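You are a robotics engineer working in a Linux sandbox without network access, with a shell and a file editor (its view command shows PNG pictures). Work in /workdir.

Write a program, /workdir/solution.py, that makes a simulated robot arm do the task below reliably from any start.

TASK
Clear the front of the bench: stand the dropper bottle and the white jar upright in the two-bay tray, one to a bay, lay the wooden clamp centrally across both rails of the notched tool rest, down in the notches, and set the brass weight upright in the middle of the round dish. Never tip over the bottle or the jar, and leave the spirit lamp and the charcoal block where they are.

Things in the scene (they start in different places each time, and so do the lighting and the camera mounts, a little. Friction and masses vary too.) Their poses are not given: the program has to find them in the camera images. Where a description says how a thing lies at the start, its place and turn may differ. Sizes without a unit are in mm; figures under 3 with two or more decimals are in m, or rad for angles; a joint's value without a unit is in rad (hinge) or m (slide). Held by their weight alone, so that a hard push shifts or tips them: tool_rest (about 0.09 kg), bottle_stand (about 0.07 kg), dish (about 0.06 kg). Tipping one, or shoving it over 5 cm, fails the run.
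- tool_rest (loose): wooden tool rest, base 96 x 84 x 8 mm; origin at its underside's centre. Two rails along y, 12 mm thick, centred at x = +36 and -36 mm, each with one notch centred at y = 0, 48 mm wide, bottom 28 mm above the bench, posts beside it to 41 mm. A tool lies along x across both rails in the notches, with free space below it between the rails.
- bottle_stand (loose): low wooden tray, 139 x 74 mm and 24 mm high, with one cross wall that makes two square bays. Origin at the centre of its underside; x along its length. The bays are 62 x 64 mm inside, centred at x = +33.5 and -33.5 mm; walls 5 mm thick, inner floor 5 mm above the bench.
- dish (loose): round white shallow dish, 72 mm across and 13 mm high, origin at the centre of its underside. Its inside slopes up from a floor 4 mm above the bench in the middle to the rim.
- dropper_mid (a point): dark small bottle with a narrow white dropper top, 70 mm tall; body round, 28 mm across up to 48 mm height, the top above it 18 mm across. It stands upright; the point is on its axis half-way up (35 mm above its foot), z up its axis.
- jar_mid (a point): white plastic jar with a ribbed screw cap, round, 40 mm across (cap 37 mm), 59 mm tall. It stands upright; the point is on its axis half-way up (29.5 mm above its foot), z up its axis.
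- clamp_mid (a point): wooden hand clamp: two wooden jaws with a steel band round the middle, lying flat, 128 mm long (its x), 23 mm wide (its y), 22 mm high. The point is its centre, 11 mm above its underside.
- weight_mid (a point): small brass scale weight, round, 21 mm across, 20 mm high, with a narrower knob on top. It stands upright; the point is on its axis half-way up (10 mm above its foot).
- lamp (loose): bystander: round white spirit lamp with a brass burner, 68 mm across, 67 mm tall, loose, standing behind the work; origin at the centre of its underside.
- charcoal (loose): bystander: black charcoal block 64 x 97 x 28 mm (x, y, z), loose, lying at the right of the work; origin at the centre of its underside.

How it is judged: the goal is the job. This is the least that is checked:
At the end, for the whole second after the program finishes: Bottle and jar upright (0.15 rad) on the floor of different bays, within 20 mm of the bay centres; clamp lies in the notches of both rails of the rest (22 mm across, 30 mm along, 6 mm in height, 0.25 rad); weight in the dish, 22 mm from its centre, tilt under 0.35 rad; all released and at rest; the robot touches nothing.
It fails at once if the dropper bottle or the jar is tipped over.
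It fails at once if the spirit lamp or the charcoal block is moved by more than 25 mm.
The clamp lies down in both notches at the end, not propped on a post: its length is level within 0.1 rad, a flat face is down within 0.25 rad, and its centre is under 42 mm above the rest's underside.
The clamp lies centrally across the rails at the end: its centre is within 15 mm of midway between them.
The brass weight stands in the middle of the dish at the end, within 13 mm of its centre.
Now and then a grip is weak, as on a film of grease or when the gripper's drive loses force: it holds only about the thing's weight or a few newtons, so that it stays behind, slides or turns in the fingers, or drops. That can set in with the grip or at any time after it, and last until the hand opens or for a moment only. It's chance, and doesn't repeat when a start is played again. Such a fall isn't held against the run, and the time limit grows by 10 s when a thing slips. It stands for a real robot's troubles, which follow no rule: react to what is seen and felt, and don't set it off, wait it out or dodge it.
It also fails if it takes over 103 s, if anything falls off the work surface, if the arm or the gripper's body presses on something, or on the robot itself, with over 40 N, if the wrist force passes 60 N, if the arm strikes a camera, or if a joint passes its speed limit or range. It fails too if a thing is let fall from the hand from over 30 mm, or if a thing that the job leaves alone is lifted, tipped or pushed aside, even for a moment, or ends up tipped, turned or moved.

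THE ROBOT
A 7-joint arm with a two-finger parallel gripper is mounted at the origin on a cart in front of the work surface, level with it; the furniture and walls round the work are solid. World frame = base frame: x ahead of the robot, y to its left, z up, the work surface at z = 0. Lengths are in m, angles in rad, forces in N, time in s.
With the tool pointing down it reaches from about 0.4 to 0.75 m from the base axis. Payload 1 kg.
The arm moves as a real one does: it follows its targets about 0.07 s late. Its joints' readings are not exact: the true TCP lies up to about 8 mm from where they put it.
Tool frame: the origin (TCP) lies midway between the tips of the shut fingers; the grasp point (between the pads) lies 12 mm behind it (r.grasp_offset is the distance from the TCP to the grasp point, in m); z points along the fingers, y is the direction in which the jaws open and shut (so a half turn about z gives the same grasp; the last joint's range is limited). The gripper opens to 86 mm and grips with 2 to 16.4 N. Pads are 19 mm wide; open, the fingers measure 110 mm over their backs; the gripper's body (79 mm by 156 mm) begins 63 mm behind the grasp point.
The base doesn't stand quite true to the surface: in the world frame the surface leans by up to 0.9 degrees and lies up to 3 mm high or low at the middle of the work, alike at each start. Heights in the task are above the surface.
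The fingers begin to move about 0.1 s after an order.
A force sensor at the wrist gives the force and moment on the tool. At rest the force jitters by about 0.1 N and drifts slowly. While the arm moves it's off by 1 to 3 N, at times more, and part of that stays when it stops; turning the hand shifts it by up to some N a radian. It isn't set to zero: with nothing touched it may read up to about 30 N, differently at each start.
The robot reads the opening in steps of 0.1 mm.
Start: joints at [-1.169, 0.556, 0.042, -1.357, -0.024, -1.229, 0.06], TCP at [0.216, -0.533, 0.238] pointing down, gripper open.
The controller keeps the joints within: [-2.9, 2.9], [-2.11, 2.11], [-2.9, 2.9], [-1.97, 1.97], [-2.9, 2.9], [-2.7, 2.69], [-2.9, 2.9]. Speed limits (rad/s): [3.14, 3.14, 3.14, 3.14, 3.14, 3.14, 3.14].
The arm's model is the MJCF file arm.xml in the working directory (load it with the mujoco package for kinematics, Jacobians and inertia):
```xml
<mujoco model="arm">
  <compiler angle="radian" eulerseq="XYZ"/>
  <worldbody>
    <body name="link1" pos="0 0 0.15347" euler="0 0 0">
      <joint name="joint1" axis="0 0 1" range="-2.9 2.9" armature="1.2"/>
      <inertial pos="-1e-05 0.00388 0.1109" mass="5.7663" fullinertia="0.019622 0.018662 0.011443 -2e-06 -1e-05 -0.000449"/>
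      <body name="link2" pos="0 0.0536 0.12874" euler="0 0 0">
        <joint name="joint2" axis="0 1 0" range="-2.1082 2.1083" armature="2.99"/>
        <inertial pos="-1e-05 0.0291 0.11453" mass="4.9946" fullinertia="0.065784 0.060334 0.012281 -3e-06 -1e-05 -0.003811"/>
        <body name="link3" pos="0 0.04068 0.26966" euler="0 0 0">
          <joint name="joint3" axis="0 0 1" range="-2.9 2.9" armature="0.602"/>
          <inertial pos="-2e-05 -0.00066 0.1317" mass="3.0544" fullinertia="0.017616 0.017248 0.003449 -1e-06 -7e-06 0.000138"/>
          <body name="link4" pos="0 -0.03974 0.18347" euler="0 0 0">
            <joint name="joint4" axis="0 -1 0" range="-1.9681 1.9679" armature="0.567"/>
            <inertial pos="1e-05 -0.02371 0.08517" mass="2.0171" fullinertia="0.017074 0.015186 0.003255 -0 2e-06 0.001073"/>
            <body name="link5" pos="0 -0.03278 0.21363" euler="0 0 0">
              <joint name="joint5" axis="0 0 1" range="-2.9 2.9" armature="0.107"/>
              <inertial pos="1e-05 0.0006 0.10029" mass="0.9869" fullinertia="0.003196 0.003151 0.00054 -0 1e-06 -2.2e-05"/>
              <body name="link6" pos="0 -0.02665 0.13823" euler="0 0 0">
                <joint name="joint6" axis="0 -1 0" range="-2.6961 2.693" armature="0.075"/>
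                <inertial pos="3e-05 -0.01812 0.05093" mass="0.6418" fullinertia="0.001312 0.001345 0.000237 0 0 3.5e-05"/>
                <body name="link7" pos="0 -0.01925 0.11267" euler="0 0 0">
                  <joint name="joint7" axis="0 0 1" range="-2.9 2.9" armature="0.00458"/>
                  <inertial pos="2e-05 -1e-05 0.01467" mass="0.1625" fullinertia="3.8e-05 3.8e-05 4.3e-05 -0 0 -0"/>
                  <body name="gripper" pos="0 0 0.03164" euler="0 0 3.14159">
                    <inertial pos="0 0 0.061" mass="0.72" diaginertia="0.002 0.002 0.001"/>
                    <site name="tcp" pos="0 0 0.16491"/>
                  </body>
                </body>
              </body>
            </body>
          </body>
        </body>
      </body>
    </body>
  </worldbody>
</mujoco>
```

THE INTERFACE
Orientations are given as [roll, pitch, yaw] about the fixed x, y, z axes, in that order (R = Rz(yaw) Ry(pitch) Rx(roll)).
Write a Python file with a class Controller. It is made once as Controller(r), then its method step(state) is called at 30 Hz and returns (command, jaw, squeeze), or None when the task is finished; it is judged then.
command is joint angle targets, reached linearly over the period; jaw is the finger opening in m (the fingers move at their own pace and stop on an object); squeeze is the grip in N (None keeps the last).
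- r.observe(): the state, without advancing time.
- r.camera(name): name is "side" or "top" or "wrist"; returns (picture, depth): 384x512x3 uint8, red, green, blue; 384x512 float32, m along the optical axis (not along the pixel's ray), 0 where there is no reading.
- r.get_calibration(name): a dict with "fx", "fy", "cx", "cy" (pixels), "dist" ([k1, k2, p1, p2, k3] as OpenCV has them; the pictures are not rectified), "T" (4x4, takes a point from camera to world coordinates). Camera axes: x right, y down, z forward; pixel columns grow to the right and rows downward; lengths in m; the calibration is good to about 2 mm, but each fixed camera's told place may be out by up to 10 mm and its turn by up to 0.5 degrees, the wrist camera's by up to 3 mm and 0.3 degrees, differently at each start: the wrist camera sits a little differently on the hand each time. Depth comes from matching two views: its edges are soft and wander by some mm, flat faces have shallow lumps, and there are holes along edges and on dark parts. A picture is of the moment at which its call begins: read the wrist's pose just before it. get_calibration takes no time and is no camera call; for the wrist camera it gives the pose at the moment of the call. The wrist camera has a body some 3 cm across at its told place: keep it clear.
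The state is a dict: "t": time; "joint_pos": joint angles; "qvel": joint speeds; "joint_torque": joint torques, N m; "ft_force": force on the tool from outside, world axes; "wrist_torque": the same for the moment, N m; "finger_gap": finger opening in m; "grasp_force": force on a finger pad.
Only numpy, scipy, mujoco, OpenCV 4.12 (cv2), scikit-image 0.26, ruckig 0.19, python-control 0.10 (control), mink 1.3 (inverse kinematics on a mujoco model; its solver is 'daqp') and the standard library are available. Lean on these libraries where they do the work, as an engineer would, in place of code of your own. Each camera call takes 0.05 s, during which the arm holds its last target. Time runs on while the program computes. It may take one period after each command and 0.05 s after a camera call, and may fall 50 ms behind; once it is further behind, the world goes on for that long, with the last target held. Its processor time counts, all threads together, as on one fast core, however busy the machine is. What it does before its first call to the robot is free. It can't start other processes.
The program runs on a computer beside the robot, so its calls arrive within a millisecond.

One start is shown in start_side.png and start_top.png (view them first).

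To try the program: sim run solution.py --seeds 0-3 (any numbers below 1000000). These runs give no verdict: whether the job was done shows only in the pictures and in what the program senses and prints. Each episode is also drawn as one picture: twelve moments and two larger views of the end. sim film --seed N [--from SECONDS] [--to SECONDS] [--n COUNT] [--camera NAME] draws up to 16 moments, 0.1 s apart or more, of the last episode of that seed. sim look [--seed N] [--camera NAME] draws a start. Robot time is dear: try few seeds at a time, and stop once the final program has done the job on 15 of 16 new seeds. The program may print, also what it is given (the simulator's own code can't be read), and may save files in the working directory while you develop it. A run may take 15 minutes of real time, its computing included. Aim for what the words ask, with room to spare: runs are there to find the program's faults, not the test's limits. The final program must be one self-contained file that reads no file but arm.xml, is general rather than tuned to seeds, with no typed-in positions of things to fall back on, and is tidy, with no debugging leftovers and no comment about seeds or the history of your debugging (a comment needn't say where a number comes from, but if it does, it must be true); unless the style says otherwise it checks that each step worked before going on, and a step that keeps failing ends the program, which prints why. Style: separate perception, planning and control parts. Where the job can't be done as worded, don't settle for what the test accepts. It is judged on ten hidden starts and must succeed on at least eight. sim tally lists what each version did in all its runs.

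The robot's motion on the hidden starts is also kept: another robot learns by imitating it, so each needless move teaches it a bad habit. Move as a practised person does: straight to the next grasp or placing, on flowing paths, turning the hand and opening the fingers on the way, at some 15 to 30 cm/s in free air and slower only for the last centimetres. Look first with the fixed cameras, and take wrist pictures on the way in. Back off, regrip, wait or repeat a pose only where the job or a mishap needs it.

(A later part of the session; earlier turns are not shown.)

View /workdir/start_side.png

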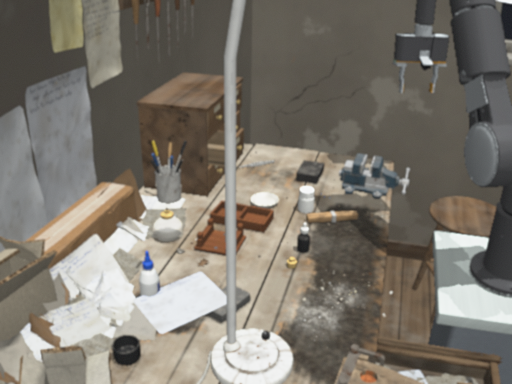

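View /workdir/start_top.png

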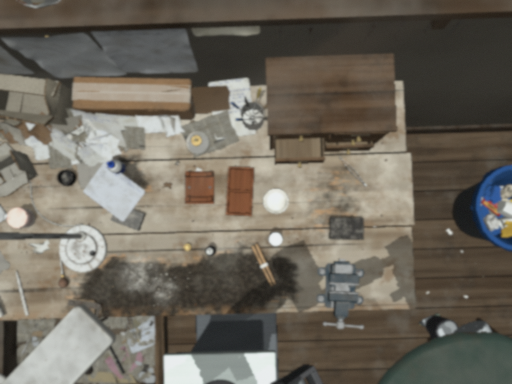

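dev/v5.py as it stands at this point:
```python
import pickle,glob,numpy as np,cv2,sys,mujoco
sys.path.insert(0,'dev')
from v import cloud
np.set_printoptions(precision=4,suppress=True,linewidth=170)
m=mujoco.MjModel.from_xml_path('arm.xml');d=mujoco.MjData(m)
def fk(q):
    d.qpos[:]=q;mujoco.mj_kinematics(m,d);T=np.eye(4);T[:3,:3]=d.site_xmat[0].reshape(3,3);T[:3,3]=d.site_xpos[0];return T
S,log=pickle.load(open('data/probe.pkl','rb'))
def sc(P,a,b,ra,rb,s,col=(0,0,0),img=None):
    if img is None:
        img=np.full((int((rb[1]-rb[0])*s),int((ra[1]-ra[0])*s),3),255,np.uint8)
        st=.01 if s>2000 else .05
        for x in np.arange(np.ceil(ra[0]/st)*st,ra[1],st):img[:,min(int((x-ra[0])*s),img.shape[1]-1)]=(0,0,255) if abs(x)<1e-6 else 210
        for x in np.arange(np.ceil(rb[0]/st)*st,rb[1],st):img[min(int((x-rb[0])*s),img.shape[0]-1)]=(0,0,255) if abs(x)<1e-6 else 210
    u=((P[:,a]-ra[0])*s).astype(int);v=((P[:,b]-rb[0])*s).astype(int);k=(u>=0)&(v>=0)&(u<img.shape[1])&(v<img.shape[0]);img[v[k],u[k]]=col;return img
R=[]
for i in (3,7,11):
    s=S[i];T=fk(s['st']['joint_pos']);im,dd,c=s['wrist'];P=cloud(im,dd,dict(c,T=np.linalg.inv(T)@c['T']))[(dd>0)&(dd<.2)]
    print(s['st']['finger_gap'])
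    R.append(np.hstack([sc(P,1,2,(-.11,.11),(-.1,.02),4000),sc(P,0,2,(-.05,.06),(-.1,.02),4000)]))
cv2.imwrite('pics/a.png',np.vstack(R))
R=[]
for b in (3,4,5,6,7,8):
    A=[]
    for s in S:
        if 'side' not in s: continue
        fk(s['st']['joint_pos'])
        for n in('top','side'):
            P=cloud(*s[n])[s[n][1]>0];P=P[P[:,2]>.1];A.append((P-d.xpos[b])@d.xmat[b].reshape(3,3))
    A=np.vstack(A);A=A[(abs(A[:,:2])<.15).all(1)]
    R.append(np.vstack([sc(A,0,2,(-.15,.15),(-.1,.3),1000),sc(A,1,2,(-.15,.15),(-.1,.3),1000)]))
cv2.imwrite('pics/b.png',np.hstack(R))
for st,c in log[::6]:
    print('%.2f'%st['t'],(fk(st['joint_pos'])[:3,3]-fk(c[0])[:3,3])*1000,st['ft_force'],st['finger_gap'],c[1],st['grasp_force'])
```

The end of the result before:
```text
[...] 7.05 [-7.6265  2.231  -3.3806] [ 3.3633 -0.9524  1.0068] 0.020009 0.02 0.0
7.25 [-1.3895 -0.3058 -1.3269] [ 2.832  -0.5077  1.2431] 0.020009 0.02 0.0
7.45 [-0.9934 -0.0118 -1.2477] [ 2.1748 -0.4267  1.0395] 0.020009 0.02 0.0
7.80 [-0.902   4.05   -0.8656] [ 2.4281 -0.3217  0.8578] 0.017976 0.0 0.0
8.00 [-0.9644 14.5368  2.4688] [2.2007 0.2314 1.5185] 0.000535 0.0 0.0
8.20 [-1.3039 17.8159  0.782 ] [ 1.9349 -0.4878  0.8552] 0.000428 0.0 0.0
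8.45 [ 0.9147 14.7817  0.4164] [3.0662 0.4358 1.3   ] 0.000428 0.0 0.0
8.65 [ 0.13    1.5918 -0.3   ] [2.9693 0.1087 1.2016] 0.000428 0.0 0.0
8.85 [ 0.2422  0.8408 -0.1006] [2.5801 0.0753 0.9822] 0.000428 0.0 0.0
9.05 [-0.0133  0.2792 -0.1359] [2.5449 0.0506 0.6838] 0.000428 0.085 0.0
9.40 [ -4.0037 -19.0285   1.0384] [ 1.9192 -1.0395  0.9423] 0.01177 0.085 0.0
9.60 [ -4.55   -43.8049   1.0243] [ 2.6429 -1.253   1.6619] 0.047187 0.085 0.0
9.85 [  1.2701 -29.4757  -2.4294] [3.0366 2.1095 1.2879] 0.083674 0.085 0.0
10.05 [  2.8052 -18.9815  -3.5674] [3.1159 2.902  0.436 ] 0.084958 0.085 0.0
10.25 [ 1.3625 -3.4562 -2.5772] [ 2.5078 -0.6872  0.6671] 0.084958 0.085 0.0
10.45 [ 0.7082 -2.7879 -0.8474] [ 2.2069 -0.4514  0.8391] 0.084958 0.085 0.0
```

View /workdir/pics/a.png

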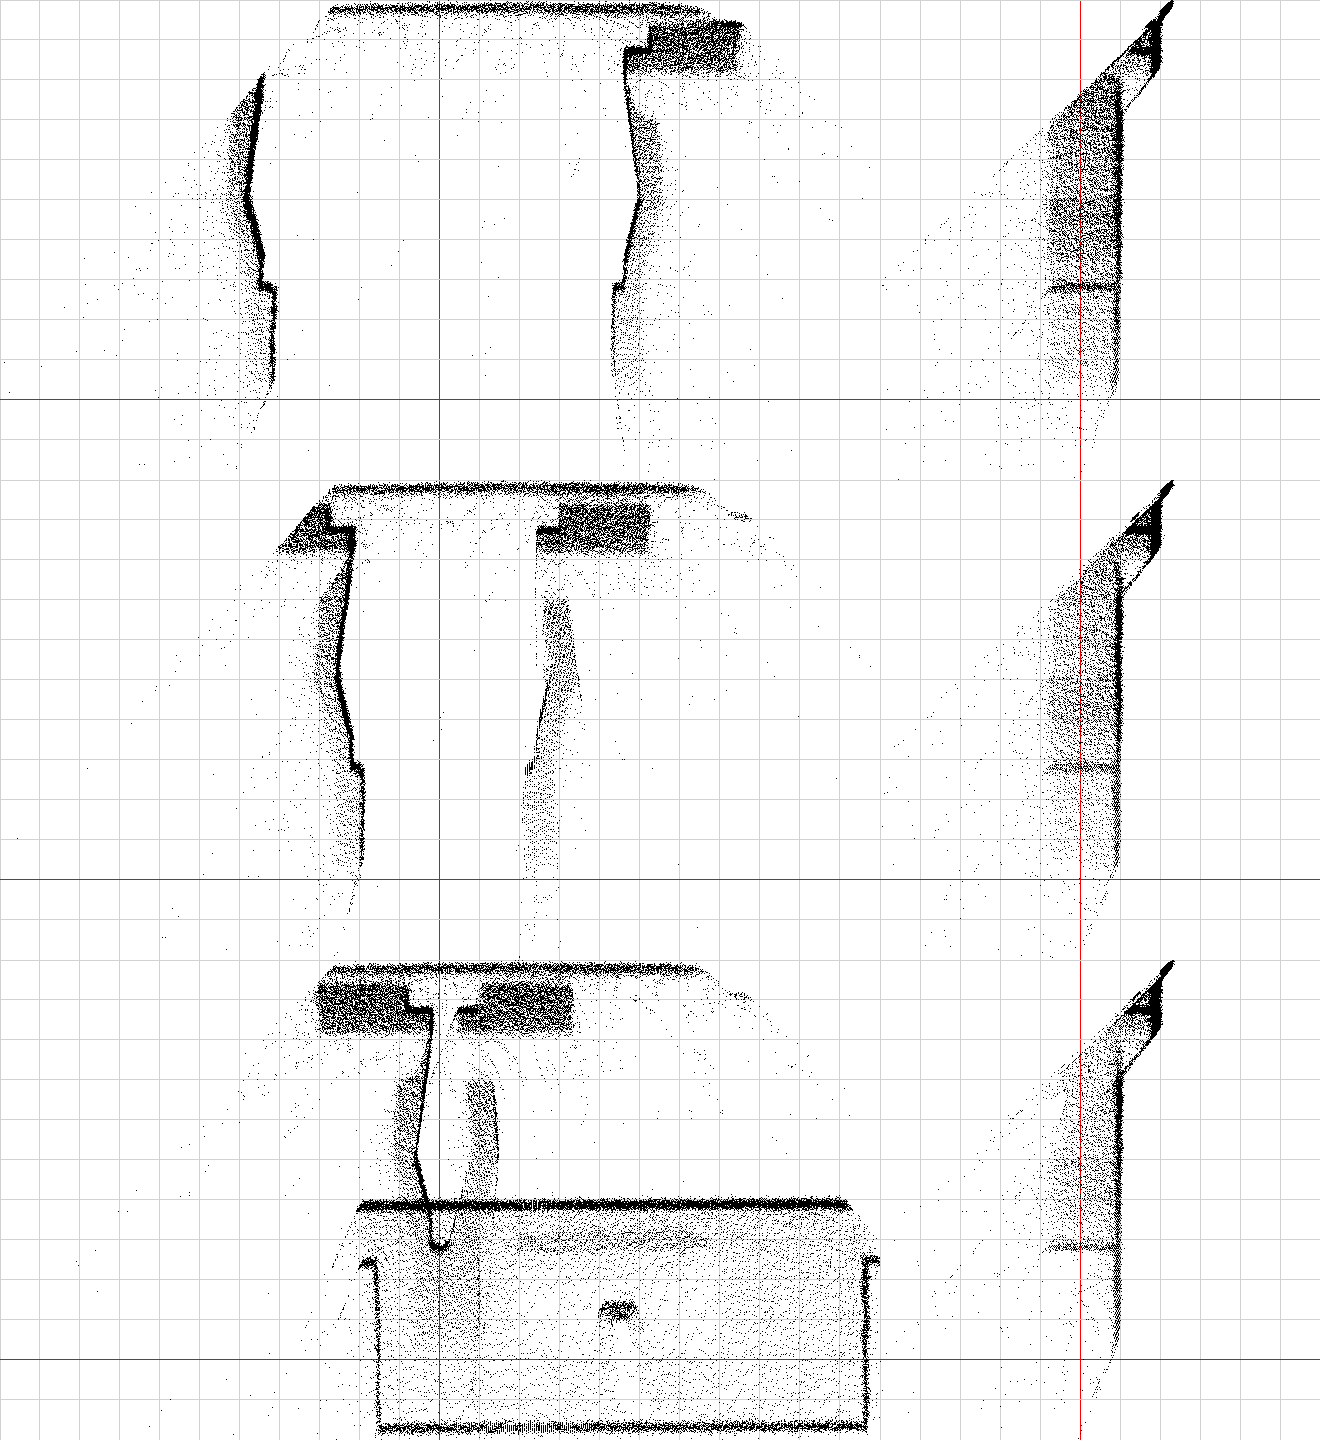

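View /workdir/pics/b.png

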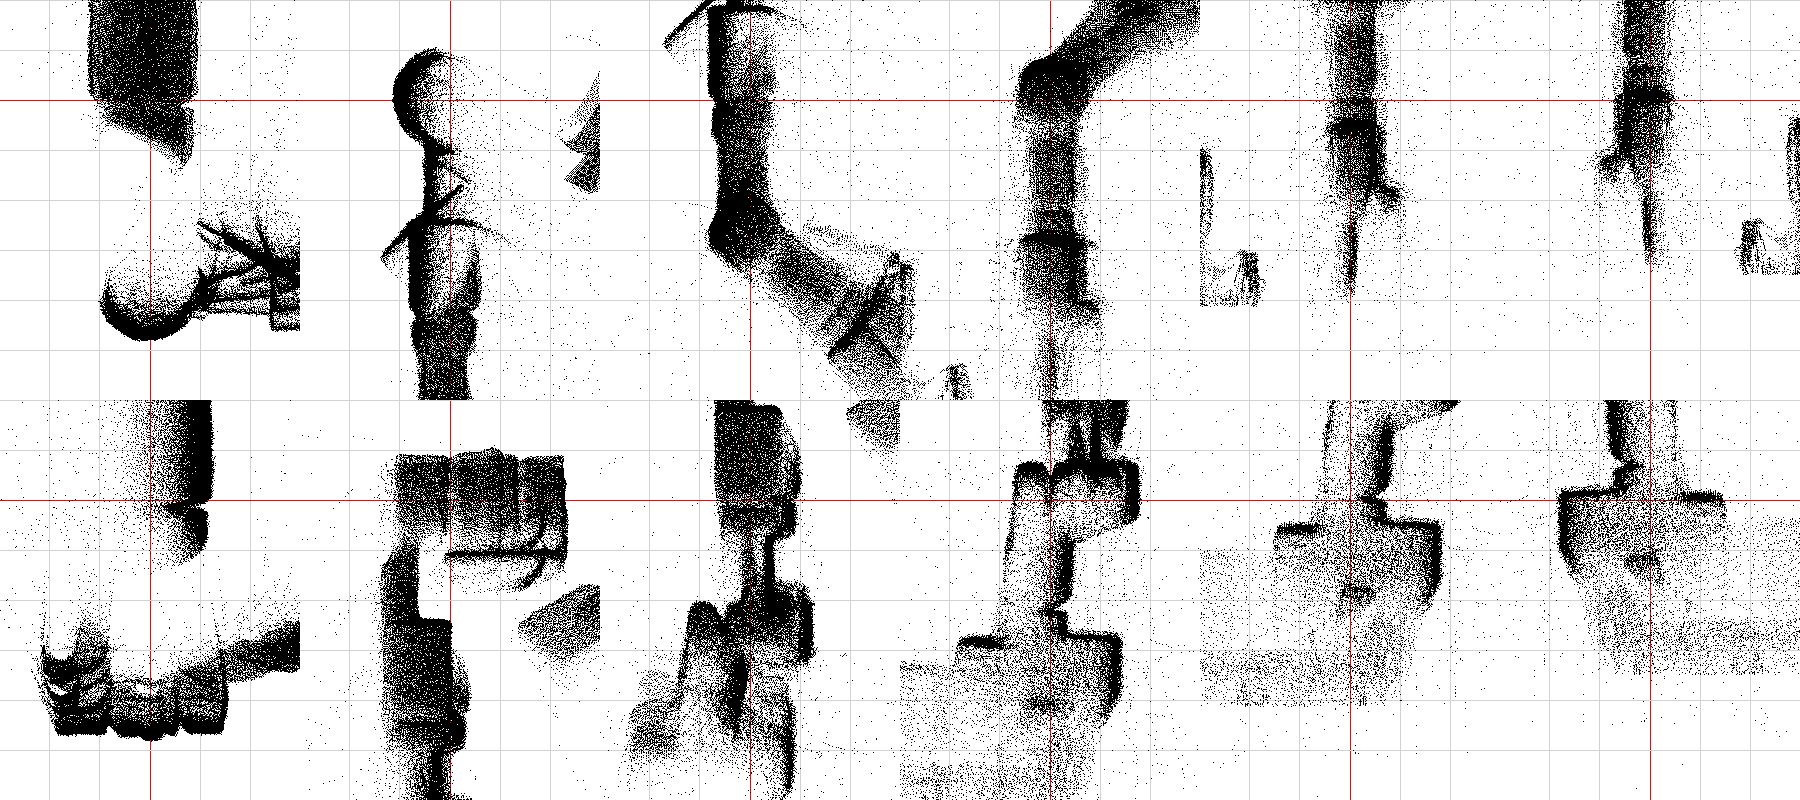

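```bash
cd /workdir; cat > dev/k2.py <<'E'
exec(open('dev/k.py').read().split('def ik')[0])
SP=[(3,(0,0,z),.06) for z in(0,.06,.12)]+[(4,(0,y,0),.056) for y in(-.025,.03,.085)]+[(4,(0,-.033,z),.04) for z in(.06,.1,.14,.18,.22)]+[(5,(0,0,z),.036) for z in(.04,.08,.12)]+[(6,(0,y,0),.04) for y in (-.015,.025,.065)]
def ik(p,yaw,q3,tilt):
    R=Ro.from_euler('xyz',[np.pi,tilt,yaw]).as_matrix()
    def f(q):
        d.qpos[:]=np.insert(q,2,q3);mujoco.mj_kinematics(m,d)
        return np.r_[d.site_xpos[0]-p,Ro.from_matrix(R.T@d.site_xmat[0].reshape(3,3)).as_rotvec()]
    s=least_squares(f,[0,.5,-1.6,0,-1.,0]);f(s.x);return d.qpos.copy(),s.cost
for xy in([.39,.125],[.43,.125],[.47,.125],[.40,.06],[.41,0],[.38,-.1],[.36,-.2],[.55,.13],[.62,.12],[.69,.08],[.69,0]):
 for tilt in(0,.15,.3):
  row=[]
  for q3 in(-1.2,-.8,-.4,0,.3,.6,.9,1.2):
    cl=9;q4=9
    for z in(.01,.12):
        q,c=ik(np.r_[xy,z],0,q3,tilt)
        cl=min(cl,min(tr.query(d.xpos[b]+d.xmat[b].reshape(3,3)@o)[0]-r for b,o,r in SP));q4=min(q4,q[3]+1.968 if c<1e-9 else -9)
    row.append('%4d/%5.2f'%(cl*1000,q4))
  print(xy,tilt,' '.join(row))
E
python dev/k2.py
```

```text
[0.251 0.112 0.454] [0.379 0.325 0.63 ]
[0.39, 0.125] 0  101/-0.09   -5/ 0.12  -23/ 0.02  -12/-0.13    2/-0.25   10/-0.35   19/-0.42   29/-0.47
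[0.39, 0.125] 0.15   93/ 0.12  -15/ 0.24  -37/ 0.14  -40/ 0.01  -22/-0.09   -3/-0.19   15/-0.26   37/-0.32
[0.39, 0.125] 0.3   47/ 0.42  -17/ 0.37  -45/ 0.27  -47/ 0.15  -48/ 0.06  -15/-0.03   36/-0.11   66/-0.18
[0.43, 0.125] 0  101/ 0.09  -15/ 0.23  -35/ 0.13  -33/-0.02  -17/-0.13    0/-0.23   16/-0.30   37/-0.35
[0.43, 0.125] 0.15   35/ 0.16  -19/ 0.36  -54/ 0.26  -53/ 0.13  -40/ 0.03   -6/-0.06   28/-0.14   58/-0.20
[0.43, 0.125] 0.3   51/ 0.54  -22/ 0.49  -38/ 0.40  -54/ 0.28  -52/ 0.18  -27/ 0.09   38/ 0.01   91/-0.05
[0.47, 0.125] 0   28/ 0.14  -16/ 0.34  -51/ 0.24  -54/ 0.11  -34/-0.01   -1/-0.10   26/-0.18   56/-0.23
[0.47, 0.125] 0.15   40/ 0.53  -17/ 0.48  -38/ 0.38  -51/ 0.26  -54/ 0.16  -20/ 0.06   39/-0.02   83/-0.08
[0.47, 0.125] 0.3   50/ 0.68  -24/ 0.62  -51/ 0.53  -51/ 0.41  -52/ 0.32  -33/ 0.23   43/ 0.14   95/ 0.08
[0.4, 0.06] 0   96/-0.03  -28/ 0.10  -42/ 0.00  -21/-0.15    5/-0.27   36/-0.37   49/-0.44   64/-0.48
[0.4, 0.06] 0.15  105/ 0.03  -24/ 0.23  -53/ 0.13  -49/-0.00  -12/-0.11   26/-0.20   56/-0.28   76/-0.33
[0.4, 0.06] 0.3   25/ 0.17  -28/ 0.36  -46/ 0.26  -49/ 0.14  -38/ 0.04    9/-0.05   77/-0.13  104/-0.19
[0.41, 0] 0   72/-0.01  -28/ 0.12  -55/ 0.02  -32/-0.13   16/-0.25   63/-0.35   89/-0.42  107/-0.47
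[0.41, 0] 0.15  -11/ 0.30  -36/ 0.24  -49/ 0.14  -49/ 0.01   -2/-0.09   50/-0.18   99/-0.26  120/-0.32
[0.41, 0] 0.3    9/ 0.43  -54/ 0.37  -46/ 0.28  -47/ 0.15  -23/ 0.06   41/-0.03  113/-0.11  145/-0.17
[0.38, -0.1] 0  -35/ 0.12  -45/ 0.07  -54/-0.03   -2/-0.18   58/-0.30  121/-0.40  159/-0.47  161/-0.52
[0.38, -0.1] 0.15  -14/ 0.24  -49/ 0.19  -51/ 0.08  -20/-0.05   45/-0.16  110/-0.25  162/-0.32  168/-0.38
[0.38, -0.1] 0.3    4/ 0.37  -48/ 0.31  -54/ 0.21  -32/ 0.08   35/-0.02  104/-0.10  155/-0.18  186/-0.23
[0.36, -0.2] 0  -43/ 0.17  -54/ 0.12  -13/ 0.02   54/-0.12  118/-0.24  162/-0.34  195/-0.41  223/-0.46
[0.36, -0.2] 0.15  -19/ 0.28  -48/ 0.23  -15/ 0.12   43/-0.01  107/-0.12  154/-0.21  195/-0.28  228/-0.33
[0.36, -0.2] 0.3   10/ 0.40  -47/ 0.34  -40/ 0.24   40/ 0.11   95/ 0.01  146/-0.07  195/-0.15  234/-0.20
[0.55, 0.13] 0   40/ 0.65  -31/ 0.60  -45/ 0.50  -51/ 0.37  -47/ 0.26  -30/ 0.16   40/ 0.09   96/ 0.03
[0.55, 0.13] 0.15   46/ 0.81  -23/ 0.76  -53/ 0.66  -52/ 0.54  -51/ 0.44  -33/ 0.34   31/ 0.26   90/ 0.20
[0.55, 0.13] 0.3   69/ 0.98    7/ 0.93  -21/ 0.84  -49/ 0.72  -47/ 0.63  -38/ 0.53   18/ 0.45   88/ 0.38
[0.62, 0.12] 0   48/ 0.89  -12/ 0.84  -41/ 0.75  -52/ 0.62  -51/ 0.51  -26/ 0.42   29/ 0.33   95/ 0.27
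[0.62, 0.12] 0.15   75/ 1.08   15/ 1.03  -10/ 0.94  -39/ 0.82  -54/ 0.72  -42/ 0.62   21/ 0.53   90/ 0.47
[0.62, 0.12] 0.3   97/ 1.29   52/ 1.25   17/ 1.16   -3/ 1.05  -28/ 0.95  -33/ 0.85   19/ 0.76   86/ 0.68
[0.69, 0.08] 0   76/ 1.16   25/ 1.12  -13/ 1.03  -35/ 0.90  -43/ 0.80  -23/ 0.69   39/ 0.61  108/ 0.54
[0.69, 0.08] 0.15   96/ 1.40   64/ 1.36   40/ 1.28   16/ 1.16  -19/ 1.06   -9/ 0.95   36/ 0.86   99/ 0.78
[0.69, 0.08] 0.3  138/ 1.71  133/ 1.69  130/ 1.63  106/ 1.53   63/ 1.42   37/ 1.30   51/ 1.19   92/ 1.10
[0.69, 0] 0   69/ 1.14   19/ 1.09   -5/ 1.00  -36/ 0.88  -35/ 0.77   16/ 0.67   80/ 0.58  149/ 0.52
[0.69, 0] 0.15   99/ 1.37   67/ 1.33   51/ 1.25   12/ 1.13   -3/ 1.03   21/ 0.92   74/ 0.83  138/ 0.76
[0.69, 0] 0.3  146/ 1.67  141/ 1.65  136/ 1.59   99/ 1.48   63/ 1.37   55/ 1.26   78/ 1.15  125/ 1.06
```

```bash
cd /workdir; cat > dev/probe2.py <<'E'
import numpy as np, pickle, mujoco
from scipy.optimize import least_squares
from scipy.spatial.transform import Rotation as Ro
m=mujoco.MjModel.from_xml_path('arm.xml');d=mujoco.MjData(m)
q0=np.array([-1.169, 0.556, 0.042, -1.357, -0.024, -1.229, 0.06])
def ik(p,z):
    z=np.array(z)/np.linalg.norm(z)
    def f(q):
        d.qpos[:]=q;mujoco.mj_kinematics(m,d)
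        return np.r_[d.site_xpos[0]-p,d.site_xmat[0].reshape(3,3)[:,2]-z,.01*(q-q0)]
    return least_squares(f,q0,bounds=(m.jnt_range[:,0]+.03,m.jnt_range[:,1]-.03)).x
w=ik([.36,-.3,.42],[-.05,.9,.2])
if __name__=='__main__':
    print(w)
    for u in np.linspace(0,1,8):
        d.qpos[:]=q0+(w-q0)*u;mujoco.mj_kinematics(m,d);print(d.site_xpos[0].round(2),d.xpos[4].round(2),d.xpos[6].round(2))
class Controller:
    def __init__(s,r): s.r=r; s.g=s.run()
    def run(s):
        for i in range(70):
            u=(i+1)/70;yield q0+(w-q0)*(10*u**3-15*u**4+6*u**5),.085,10
        for i in range(6):yield w,.085,10
        c=s.r.get_calibration('wrist');pickle.dump((*s.r.camera('wrist'),c),open('data/up.pkl','wb'))
    def step(s,st): return next(s.g,None)
E
python dev/probe2.py
```

```text
[-1.39930378  1.00497327  0.83311342 -1.06193035  0.95251138 -2.32108584
  0.05999999]
[ 0.22 -0.53  0.24] [ 0.14 -0.2   0.67] [ 0.23 -0.52  0.55]
[ 0.27 -0.47  0.21] [ 0.15 -0.23  0.65] [ 0.26 -0.54  0.52]
[ 0.33 -0.42  0.21] [ 0.15 -0.26  0.63] [ 0.29 -0.56  0.49]
[ 0.37 -0.36  0.23] [ 0.15 -0.29  0.6 ] [ 0.31 -0.57  0.46]
[ 0.39 -0.32  0.27] [ 0.15 -0.31  0.58] [ 0.33 -0.58  0.43]
[ 0.4  -0.29  0.32] [ 0.15 -0.34  0.55] [ 0.35 -0.59  0.41]
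[ 0.39 -0.29  0.38] [ 0.14 -0.36  0.53] [ 0.37 -0.6   0.39]
[ 0.36 -0.3   0.42] [ 0.13 -0.38  0.5 ] [ 0.38 -0.6   0.37]
```

```bash
cd /workdir; sim run dev/probe2.py --seeds 3; cat > dev/v6.py <<'E'
exec(open('dev/v5.py').read().split('R=[]')[0])
im,dd,c=pickle.load(open('data/up.pkl','rb'));P=cloud(im,dd,c)[dd>.25]
P=P[(P[:,1]<.55)&(P[:,0]<.7)]
P[:,2]*=-1;Q=P[P[:,2]<-.3]
cv2.imwrite('pics/a.png',np.vstack([np.hstack([cv2.resize(im[...,::-1],(600,500)),sc(P,1,2,(0,.6),(-.8,-.2999),1000)[:500,:600]]),np.hstack([sc(P,0,2,(0,.6),(-.8,-.2),1000)[:600,:600],sc(Q,1,0,(0,.6),(0,.6),1000)])]))
E
python dev/v6.py
cat > dev/k3.py <<'E'
exec(open('dev/k.py').read().split('def ik')[0])
SP=[(3,(0,0,z),.06) for z in(0,.06,.12)]+[(4,(0,y,0),.056) for y in(-.025,.03,.085)]+[(4,(0,-.033,z),.04) for z in(.06,.1,.14,.18,.22)]+[(5,(0,0,z),.036) for z in(.04,.08,.12)]+[(6,(0,y,0),.04) for y in (-.015,.025,.065)]
def ik(p,yaw,q2):
    R=Ro.from_euler('xyz',[np.pi,0,yaw]).as_matrix()
    def f(q):
        d.qpos[:]=np.insert(q,1,q2);mujoco.mj_kinematics(m,d)
        return np.r_[d.site_xpos[0]-p,Ro.from_matrix(R.T@d.site_xmat[0].reshape(3,3)).as_rotvec()]
    s=least_squares(f,[np.arctan2(p[1],p[0])+.8,-1.1,-1.6,1.1,-1.,0]);f(s.x);return d.qpos.copy(),s.cost
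for xy in([.38,.125],[.47,.125],[.39,0],[.41,0],[.36,-.2],[.55,.13],[.69,.08],[.74,0],[.6,-.26]):
 for q2 in(1.1,1.2,1.3):
    for z in(.005,.13):
        q,c=ik(np.r_[xy,z],0,q2)
        print(xy,z,q,'%.0e'%c,'top %.3f'%max((d.xpos[b]+d.xmat[b].reshape(3,3)@o)[2]+r for b,o,r in SP),d.xpos[4])
E
python dev/k3.py
```

View /workdir/pics/a.png

```text
seed 3: ran (3.88 s)
  peaks (forces smoothed over 0.04 s; joint_speed as a share of its limit): {'wrist_N': 1.77, 'joint_speed': 0.28}
seed 3 drawn, picture: /workdir/pics/film_22_3.png
1 run
[0.251 0.112 0.454] [0.379 0.325 0.63 ]
[0.38, 0.125] 0.005 [ 0.9    1.1   -0.929 -1.859  1.193 -0.876 -0.661] 2e-20 top 0.590 [0.187 0.349 0.516]
[0.38, 0.125] 0.13 [ 1.011  1.1   -1.306 -1.762  1.134 -1.25  -0.615] 2e-20 top 0.599 [0.134 0.372 0.522]
[0.38, 0.125] 0.005 [ 0.935  1.2   -1.052 -1.844  1.301 -0.997 -0.729] 2e-21 top 0.555 [0.183 0.374 0.479]
[0.38, 0.125] 0.13 [ 1.003  1.2   -1.414 -1.757  1.227 -1.359 -0.687] 5e-18 top 0.562 [0.145 0.391 0.483]
[0.38, 0.125] 0.005 [ 0.958  1.3   -1.166 -1.835  1.393 -1.12  -0.78 ] 1e-19 top 0.517 [0.181 0.394 0.439]
[0.38, 0.125] 0.13 [ 0.984  1.3   -1.521 -1.755  1.313 -1.474 -0.752] 3e-30 top 0.522 [0.159 0.406 0.442]
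[0.47, 0.125] 0.005 [ 0.748  1.1   -0.823 -1.62   0.996 -0.892 -0.476] 3e-20 top 0.586 [0.24  0.315 0.514]
[0.47, 0.125] 0.13 [ 0.847  1.1   -1.188 -1.517  1.053 -1.257 -0.494] 2e-22 top 0.597 [0.197 0.343 0.521]
[0.47, 0.125] 0.005 [ 0.793  1.2   -0.972 -1.597  1.146 -1.007 -0.564] 2e-21 top 0.552 [0.237 0.343 0.477]
[0.47, 0.125] 0.13 [ 0.851  1.2   -1.321 -1.507  1.176 -1.363 -0.567] 9e-21 top 0.561 [0.206 0.363 0.482]
[0.47, 0.125] 0.005 [ 0.821  1.3   -1.11  -1.582  1.275 -1.125 -0.63 ] 7e-20 top 0.515 [0.235 0.365 0.438]
[0.47, 0.125] 0.13 [ 0.842  1.3   -1.452 -1.502  1.291 -1.475 -0.63 ] 1e-17 top 0.521 [0.217 0.377 0.441]
[0.39, 0] 0.005 [ 0.591  1.1   -0.938 -1.886  1.214 -0.875 -1.008] 5e-19 top 0.590 [0.284 0.276 0.516]
[0.39, 0] 0.13 [ 0.704  1.1   -1.318 -1.789  1.142 -1.25  -0.954] 3e-18 top 0.600 [0.24  0.314 0.522]
[0.39, 0] 0.005 [ 0.626  1.2   -1.059 -1.872  1.317 -0.997 -1.073] 9e-21 top 0.555 [0.288 0.301 0.479]
[0.39, 0] 0.13 [ 0.695  1.2   -1.424 -1.785  1.232 -1.359 -1.026] 4e-30 top 0.562 [0.257 0.329 0.483]
[0.39, 0] 0.005 [ 0.647  1.3   -1.171 -1.863  1.406 -1.119 -1.123] 1e-17 top 0.517 [0.293 0.32  0.439]
[0.39, 0] 0.13 [ 0.675  1.3   -1.528 -1.783  1.314 -1.474 -1.091] 2e-25 top 0.522 [0.275 0.338 0.442]
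[0.41, 0] 0.005 [ 0.573  1.1   -0.919 -1.831  1.171 -0.877 -0.951] 2e-19 top 0.590 [0.289 0.27  0.516]
[0.41, 0] 0.13 [ 0.682  1.1   -1.294 -1.734  1.127 -1.251 -0.913] 7e-19 top 0.599 [0.248 0.308 0.522]
[0.41, 0] 0.005 [ 0.609  1.2   -1.045 -1.816  1.284 -0.998 -1.021] 3e-21 top 0.555 [0.294 0.296 0.478]
[0.41, 0] 0.13 [ 0.675  1.2   -1.404 -1.729  1.223 -1.359 -0.985] 3e-31 top 0.562 [0.264 0.324 0.483]
[0.41, 0] 0.005 [ 0.632  1.3   -1.161 -1.806  1.38  -1.12  -1.073] 6e-18 top 0.517 [0.298 0.316 0.439]
[0.41, 0] 0.13 [ 0.658  1.3   -1.513 -1.727  1.311 -1.474 -1.049] 7e-27 top 0.522 [0.281 0.333 0.442]
[0.36, -0.2] 0.005 [ 0.064  1.1   -0.917 -1.826  1.168 -0.878 -1.453] 2e-17 top 0.590 [0.384 0.095 0.516]
[0.36, -0.2] 0.13 [ 0.173  1.1   -1.291 -1.729  1.125 -1.251 -1.416] 7e-31 top 0.599 [0.366 0.148 0.522]
[0.36, -0.2] 0.005 [ 0.101  1.2   -1.044 -1.811  1.281 -0.998 -1.523] 2e-18 top 0.555 [0.4   0.115 0.478]
[0.36, -0.2] 0.13 [ 0.166  1.2   -1.402 -1.724  1.222 -1.359 -1.488] 2e-28 top 0.562 [0.388 0.154 0.483]
[0.36, -0.2] 0.005 [ 0.124  1.3   -1.16  -1.801  1.378 -1.12  -1.576] 2e-29 top 0.517 [0.414 0.13  0.439]
[0.36, -0.2] 0.13 [ 0.149  1.3   -1.512 -1.722  1.311 -1.474 -1.552] 5e-24 top 0.522 [0.408 0.154 0.442]
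[0.55, 0.13] 0.005 [ 0.608  1.1   -0.672 -1.395  0.773 -0.918 -0.274] 3e-30 top 0.580 [0.286 0.276 0.51 ]
[0.55, 0.13] 0.13 [ 0.702  1.1   -1.044 -1.275  0.938 -1.27  -0.344] 2e-20 top 0.594 [0.248 0.308 0.518]
[0.55, 0.13] 0.005 [ 0.663  1.2   -0.856 -1.359  0.97  -1.023 -0.382] 6e-18 top 0.548 [0.282 0.307 0.474]
[0.55, 0.13] 0.13 [ 0.718  1.2   -1.211 -1.257  1.098 -1.369 -0.423] 7e-21 top 0.559 [0.255 0.329 0.481]
[0.55, 0.13] 0.005 [ 0.698  1.3   -1.025 -1.334  1.141 -1.134 -0.463] 1e-18 top 0.513 [0.28  0.331 0.436]
[0.55, 0.13] 0.13 [ 0.717  1.3   -1.375 -1.247  1.251 -1.478 -0.488] 2e-20 top 0.521 [0.264 0.345 0.441]
[0.69, 0.08] 0.005 [ 0.206  1.1   -0.133 -1.023  0.139 -1.027  0.073] 2e-31 top 0.551 [0.382 0.136 0.492]
[0.69, 0.08] 0.13 [ 0.332  1.1   -0.577 -0.822  0.524 -1.33  -0.093] 3e-22 top 0.575 [0.353 0.186 0.507]
[0.69, 0.08] 0.005 [ 0.311  1.2   -0.445 -0.931  0.468 -1.095 -0.088] 6e-21 top 0.528 [0.378 0.183 0.462]
[0.69, 0.08] 0.13 [ 0.373  1.2   -0.855 -0.77   0.794 -1.405 -0.189] 4e-24 top 0.548 [0.358 0.214 0.474]
[0.69, 0.08] 0.005 [ 0.37   1.3   -0.714 -0.869  0.752 -1.177 -0.202] 4e-24 top 0.500 [0.377 0.215 0.429]
[0.69, 0.08] 0.13 [ 0.388  1.3   -1.131 -0.737  1.064 -1.493 -0.268] 1e-25 top 0.516 [0.366 0.233 0.438]
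[0.74, 0] 0.005 [-0.167  1.1    0.478 -0.985 -0.466 -1.15   0.266] 2e-23 top 0.562 [ 0.416 -0.01   0.471]
[0.74, 0] 0.13 [ 0.082  1.1   -0.18  -0.651  0.162 -1.399 -0.028] 3e-28 top 0.554 [0.395 0.088 0.494]
[0.74, 0] 0.005 [ 0.066  1.2   -0.101 -0.781  0.103 -1.165 -0.012] 1e-26 top 0.508 [0.416 0.082 0.45 ]
[0.74, 0] 0.13 [ 0.147  1.2   -0.539 -0.562  0.503 -1.451 -0.132] 7e-31 top 0.533 [0.402 0.12  0.465]
[0.74, 0] 0.005 [ 0.151  1.3   -0.448 -0.682  0.46  -1.224 -0.144] 2e-17 top 0.486 [0.418 0.123 0.42 ]
[0.74, 0] 0.13 [ 0.172  1.3   -0.902 -0.503  0.859 -1.517 -0.217] 2e-18 top 0.508 [0.41  0.142 0.433]
[0.6, -0.26] 0.005 [-0.206  1.1   -0.375 -1.135  0.405 -0.976 -0.618] 1e-19 top 0.565 [ 0.401 -0.025  0.501]
[0.6, -0.26] 0.13 [-0.1    1.1   -0.782 -0.973  0.71  -1.3   -0.749] 2e-26 top 0.584 [0.396 0.027 0.513]
[0.6, -0.26] 0.005 [-0.126  1.2   -0.627 -1.07   0.677 -1.061 -0.756] 1e-23 top 0.538 [0.418 0.01  0.468]
[0.6, -0.26] 0.13 [-0.07   1.2   -1.013 -0.938  0.934 -1.386 -0.839] 8e-29 top 0.554 [0.414 0.045 0.478]
[0.6, -0.26] 0.005 [-0.078  1.3   -0.853 -1.026  0.916 -1.156 -0.859] 3e-26 top 0.506 [0.433 0.035 0.432]
[0.6, -0.26] 0.13 [-0.06   1.3   -1.239 -0.916  1.154 -1.485 -0.912] 2e-29 top 0.518 [0.431 0.055 0.44 ]
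```

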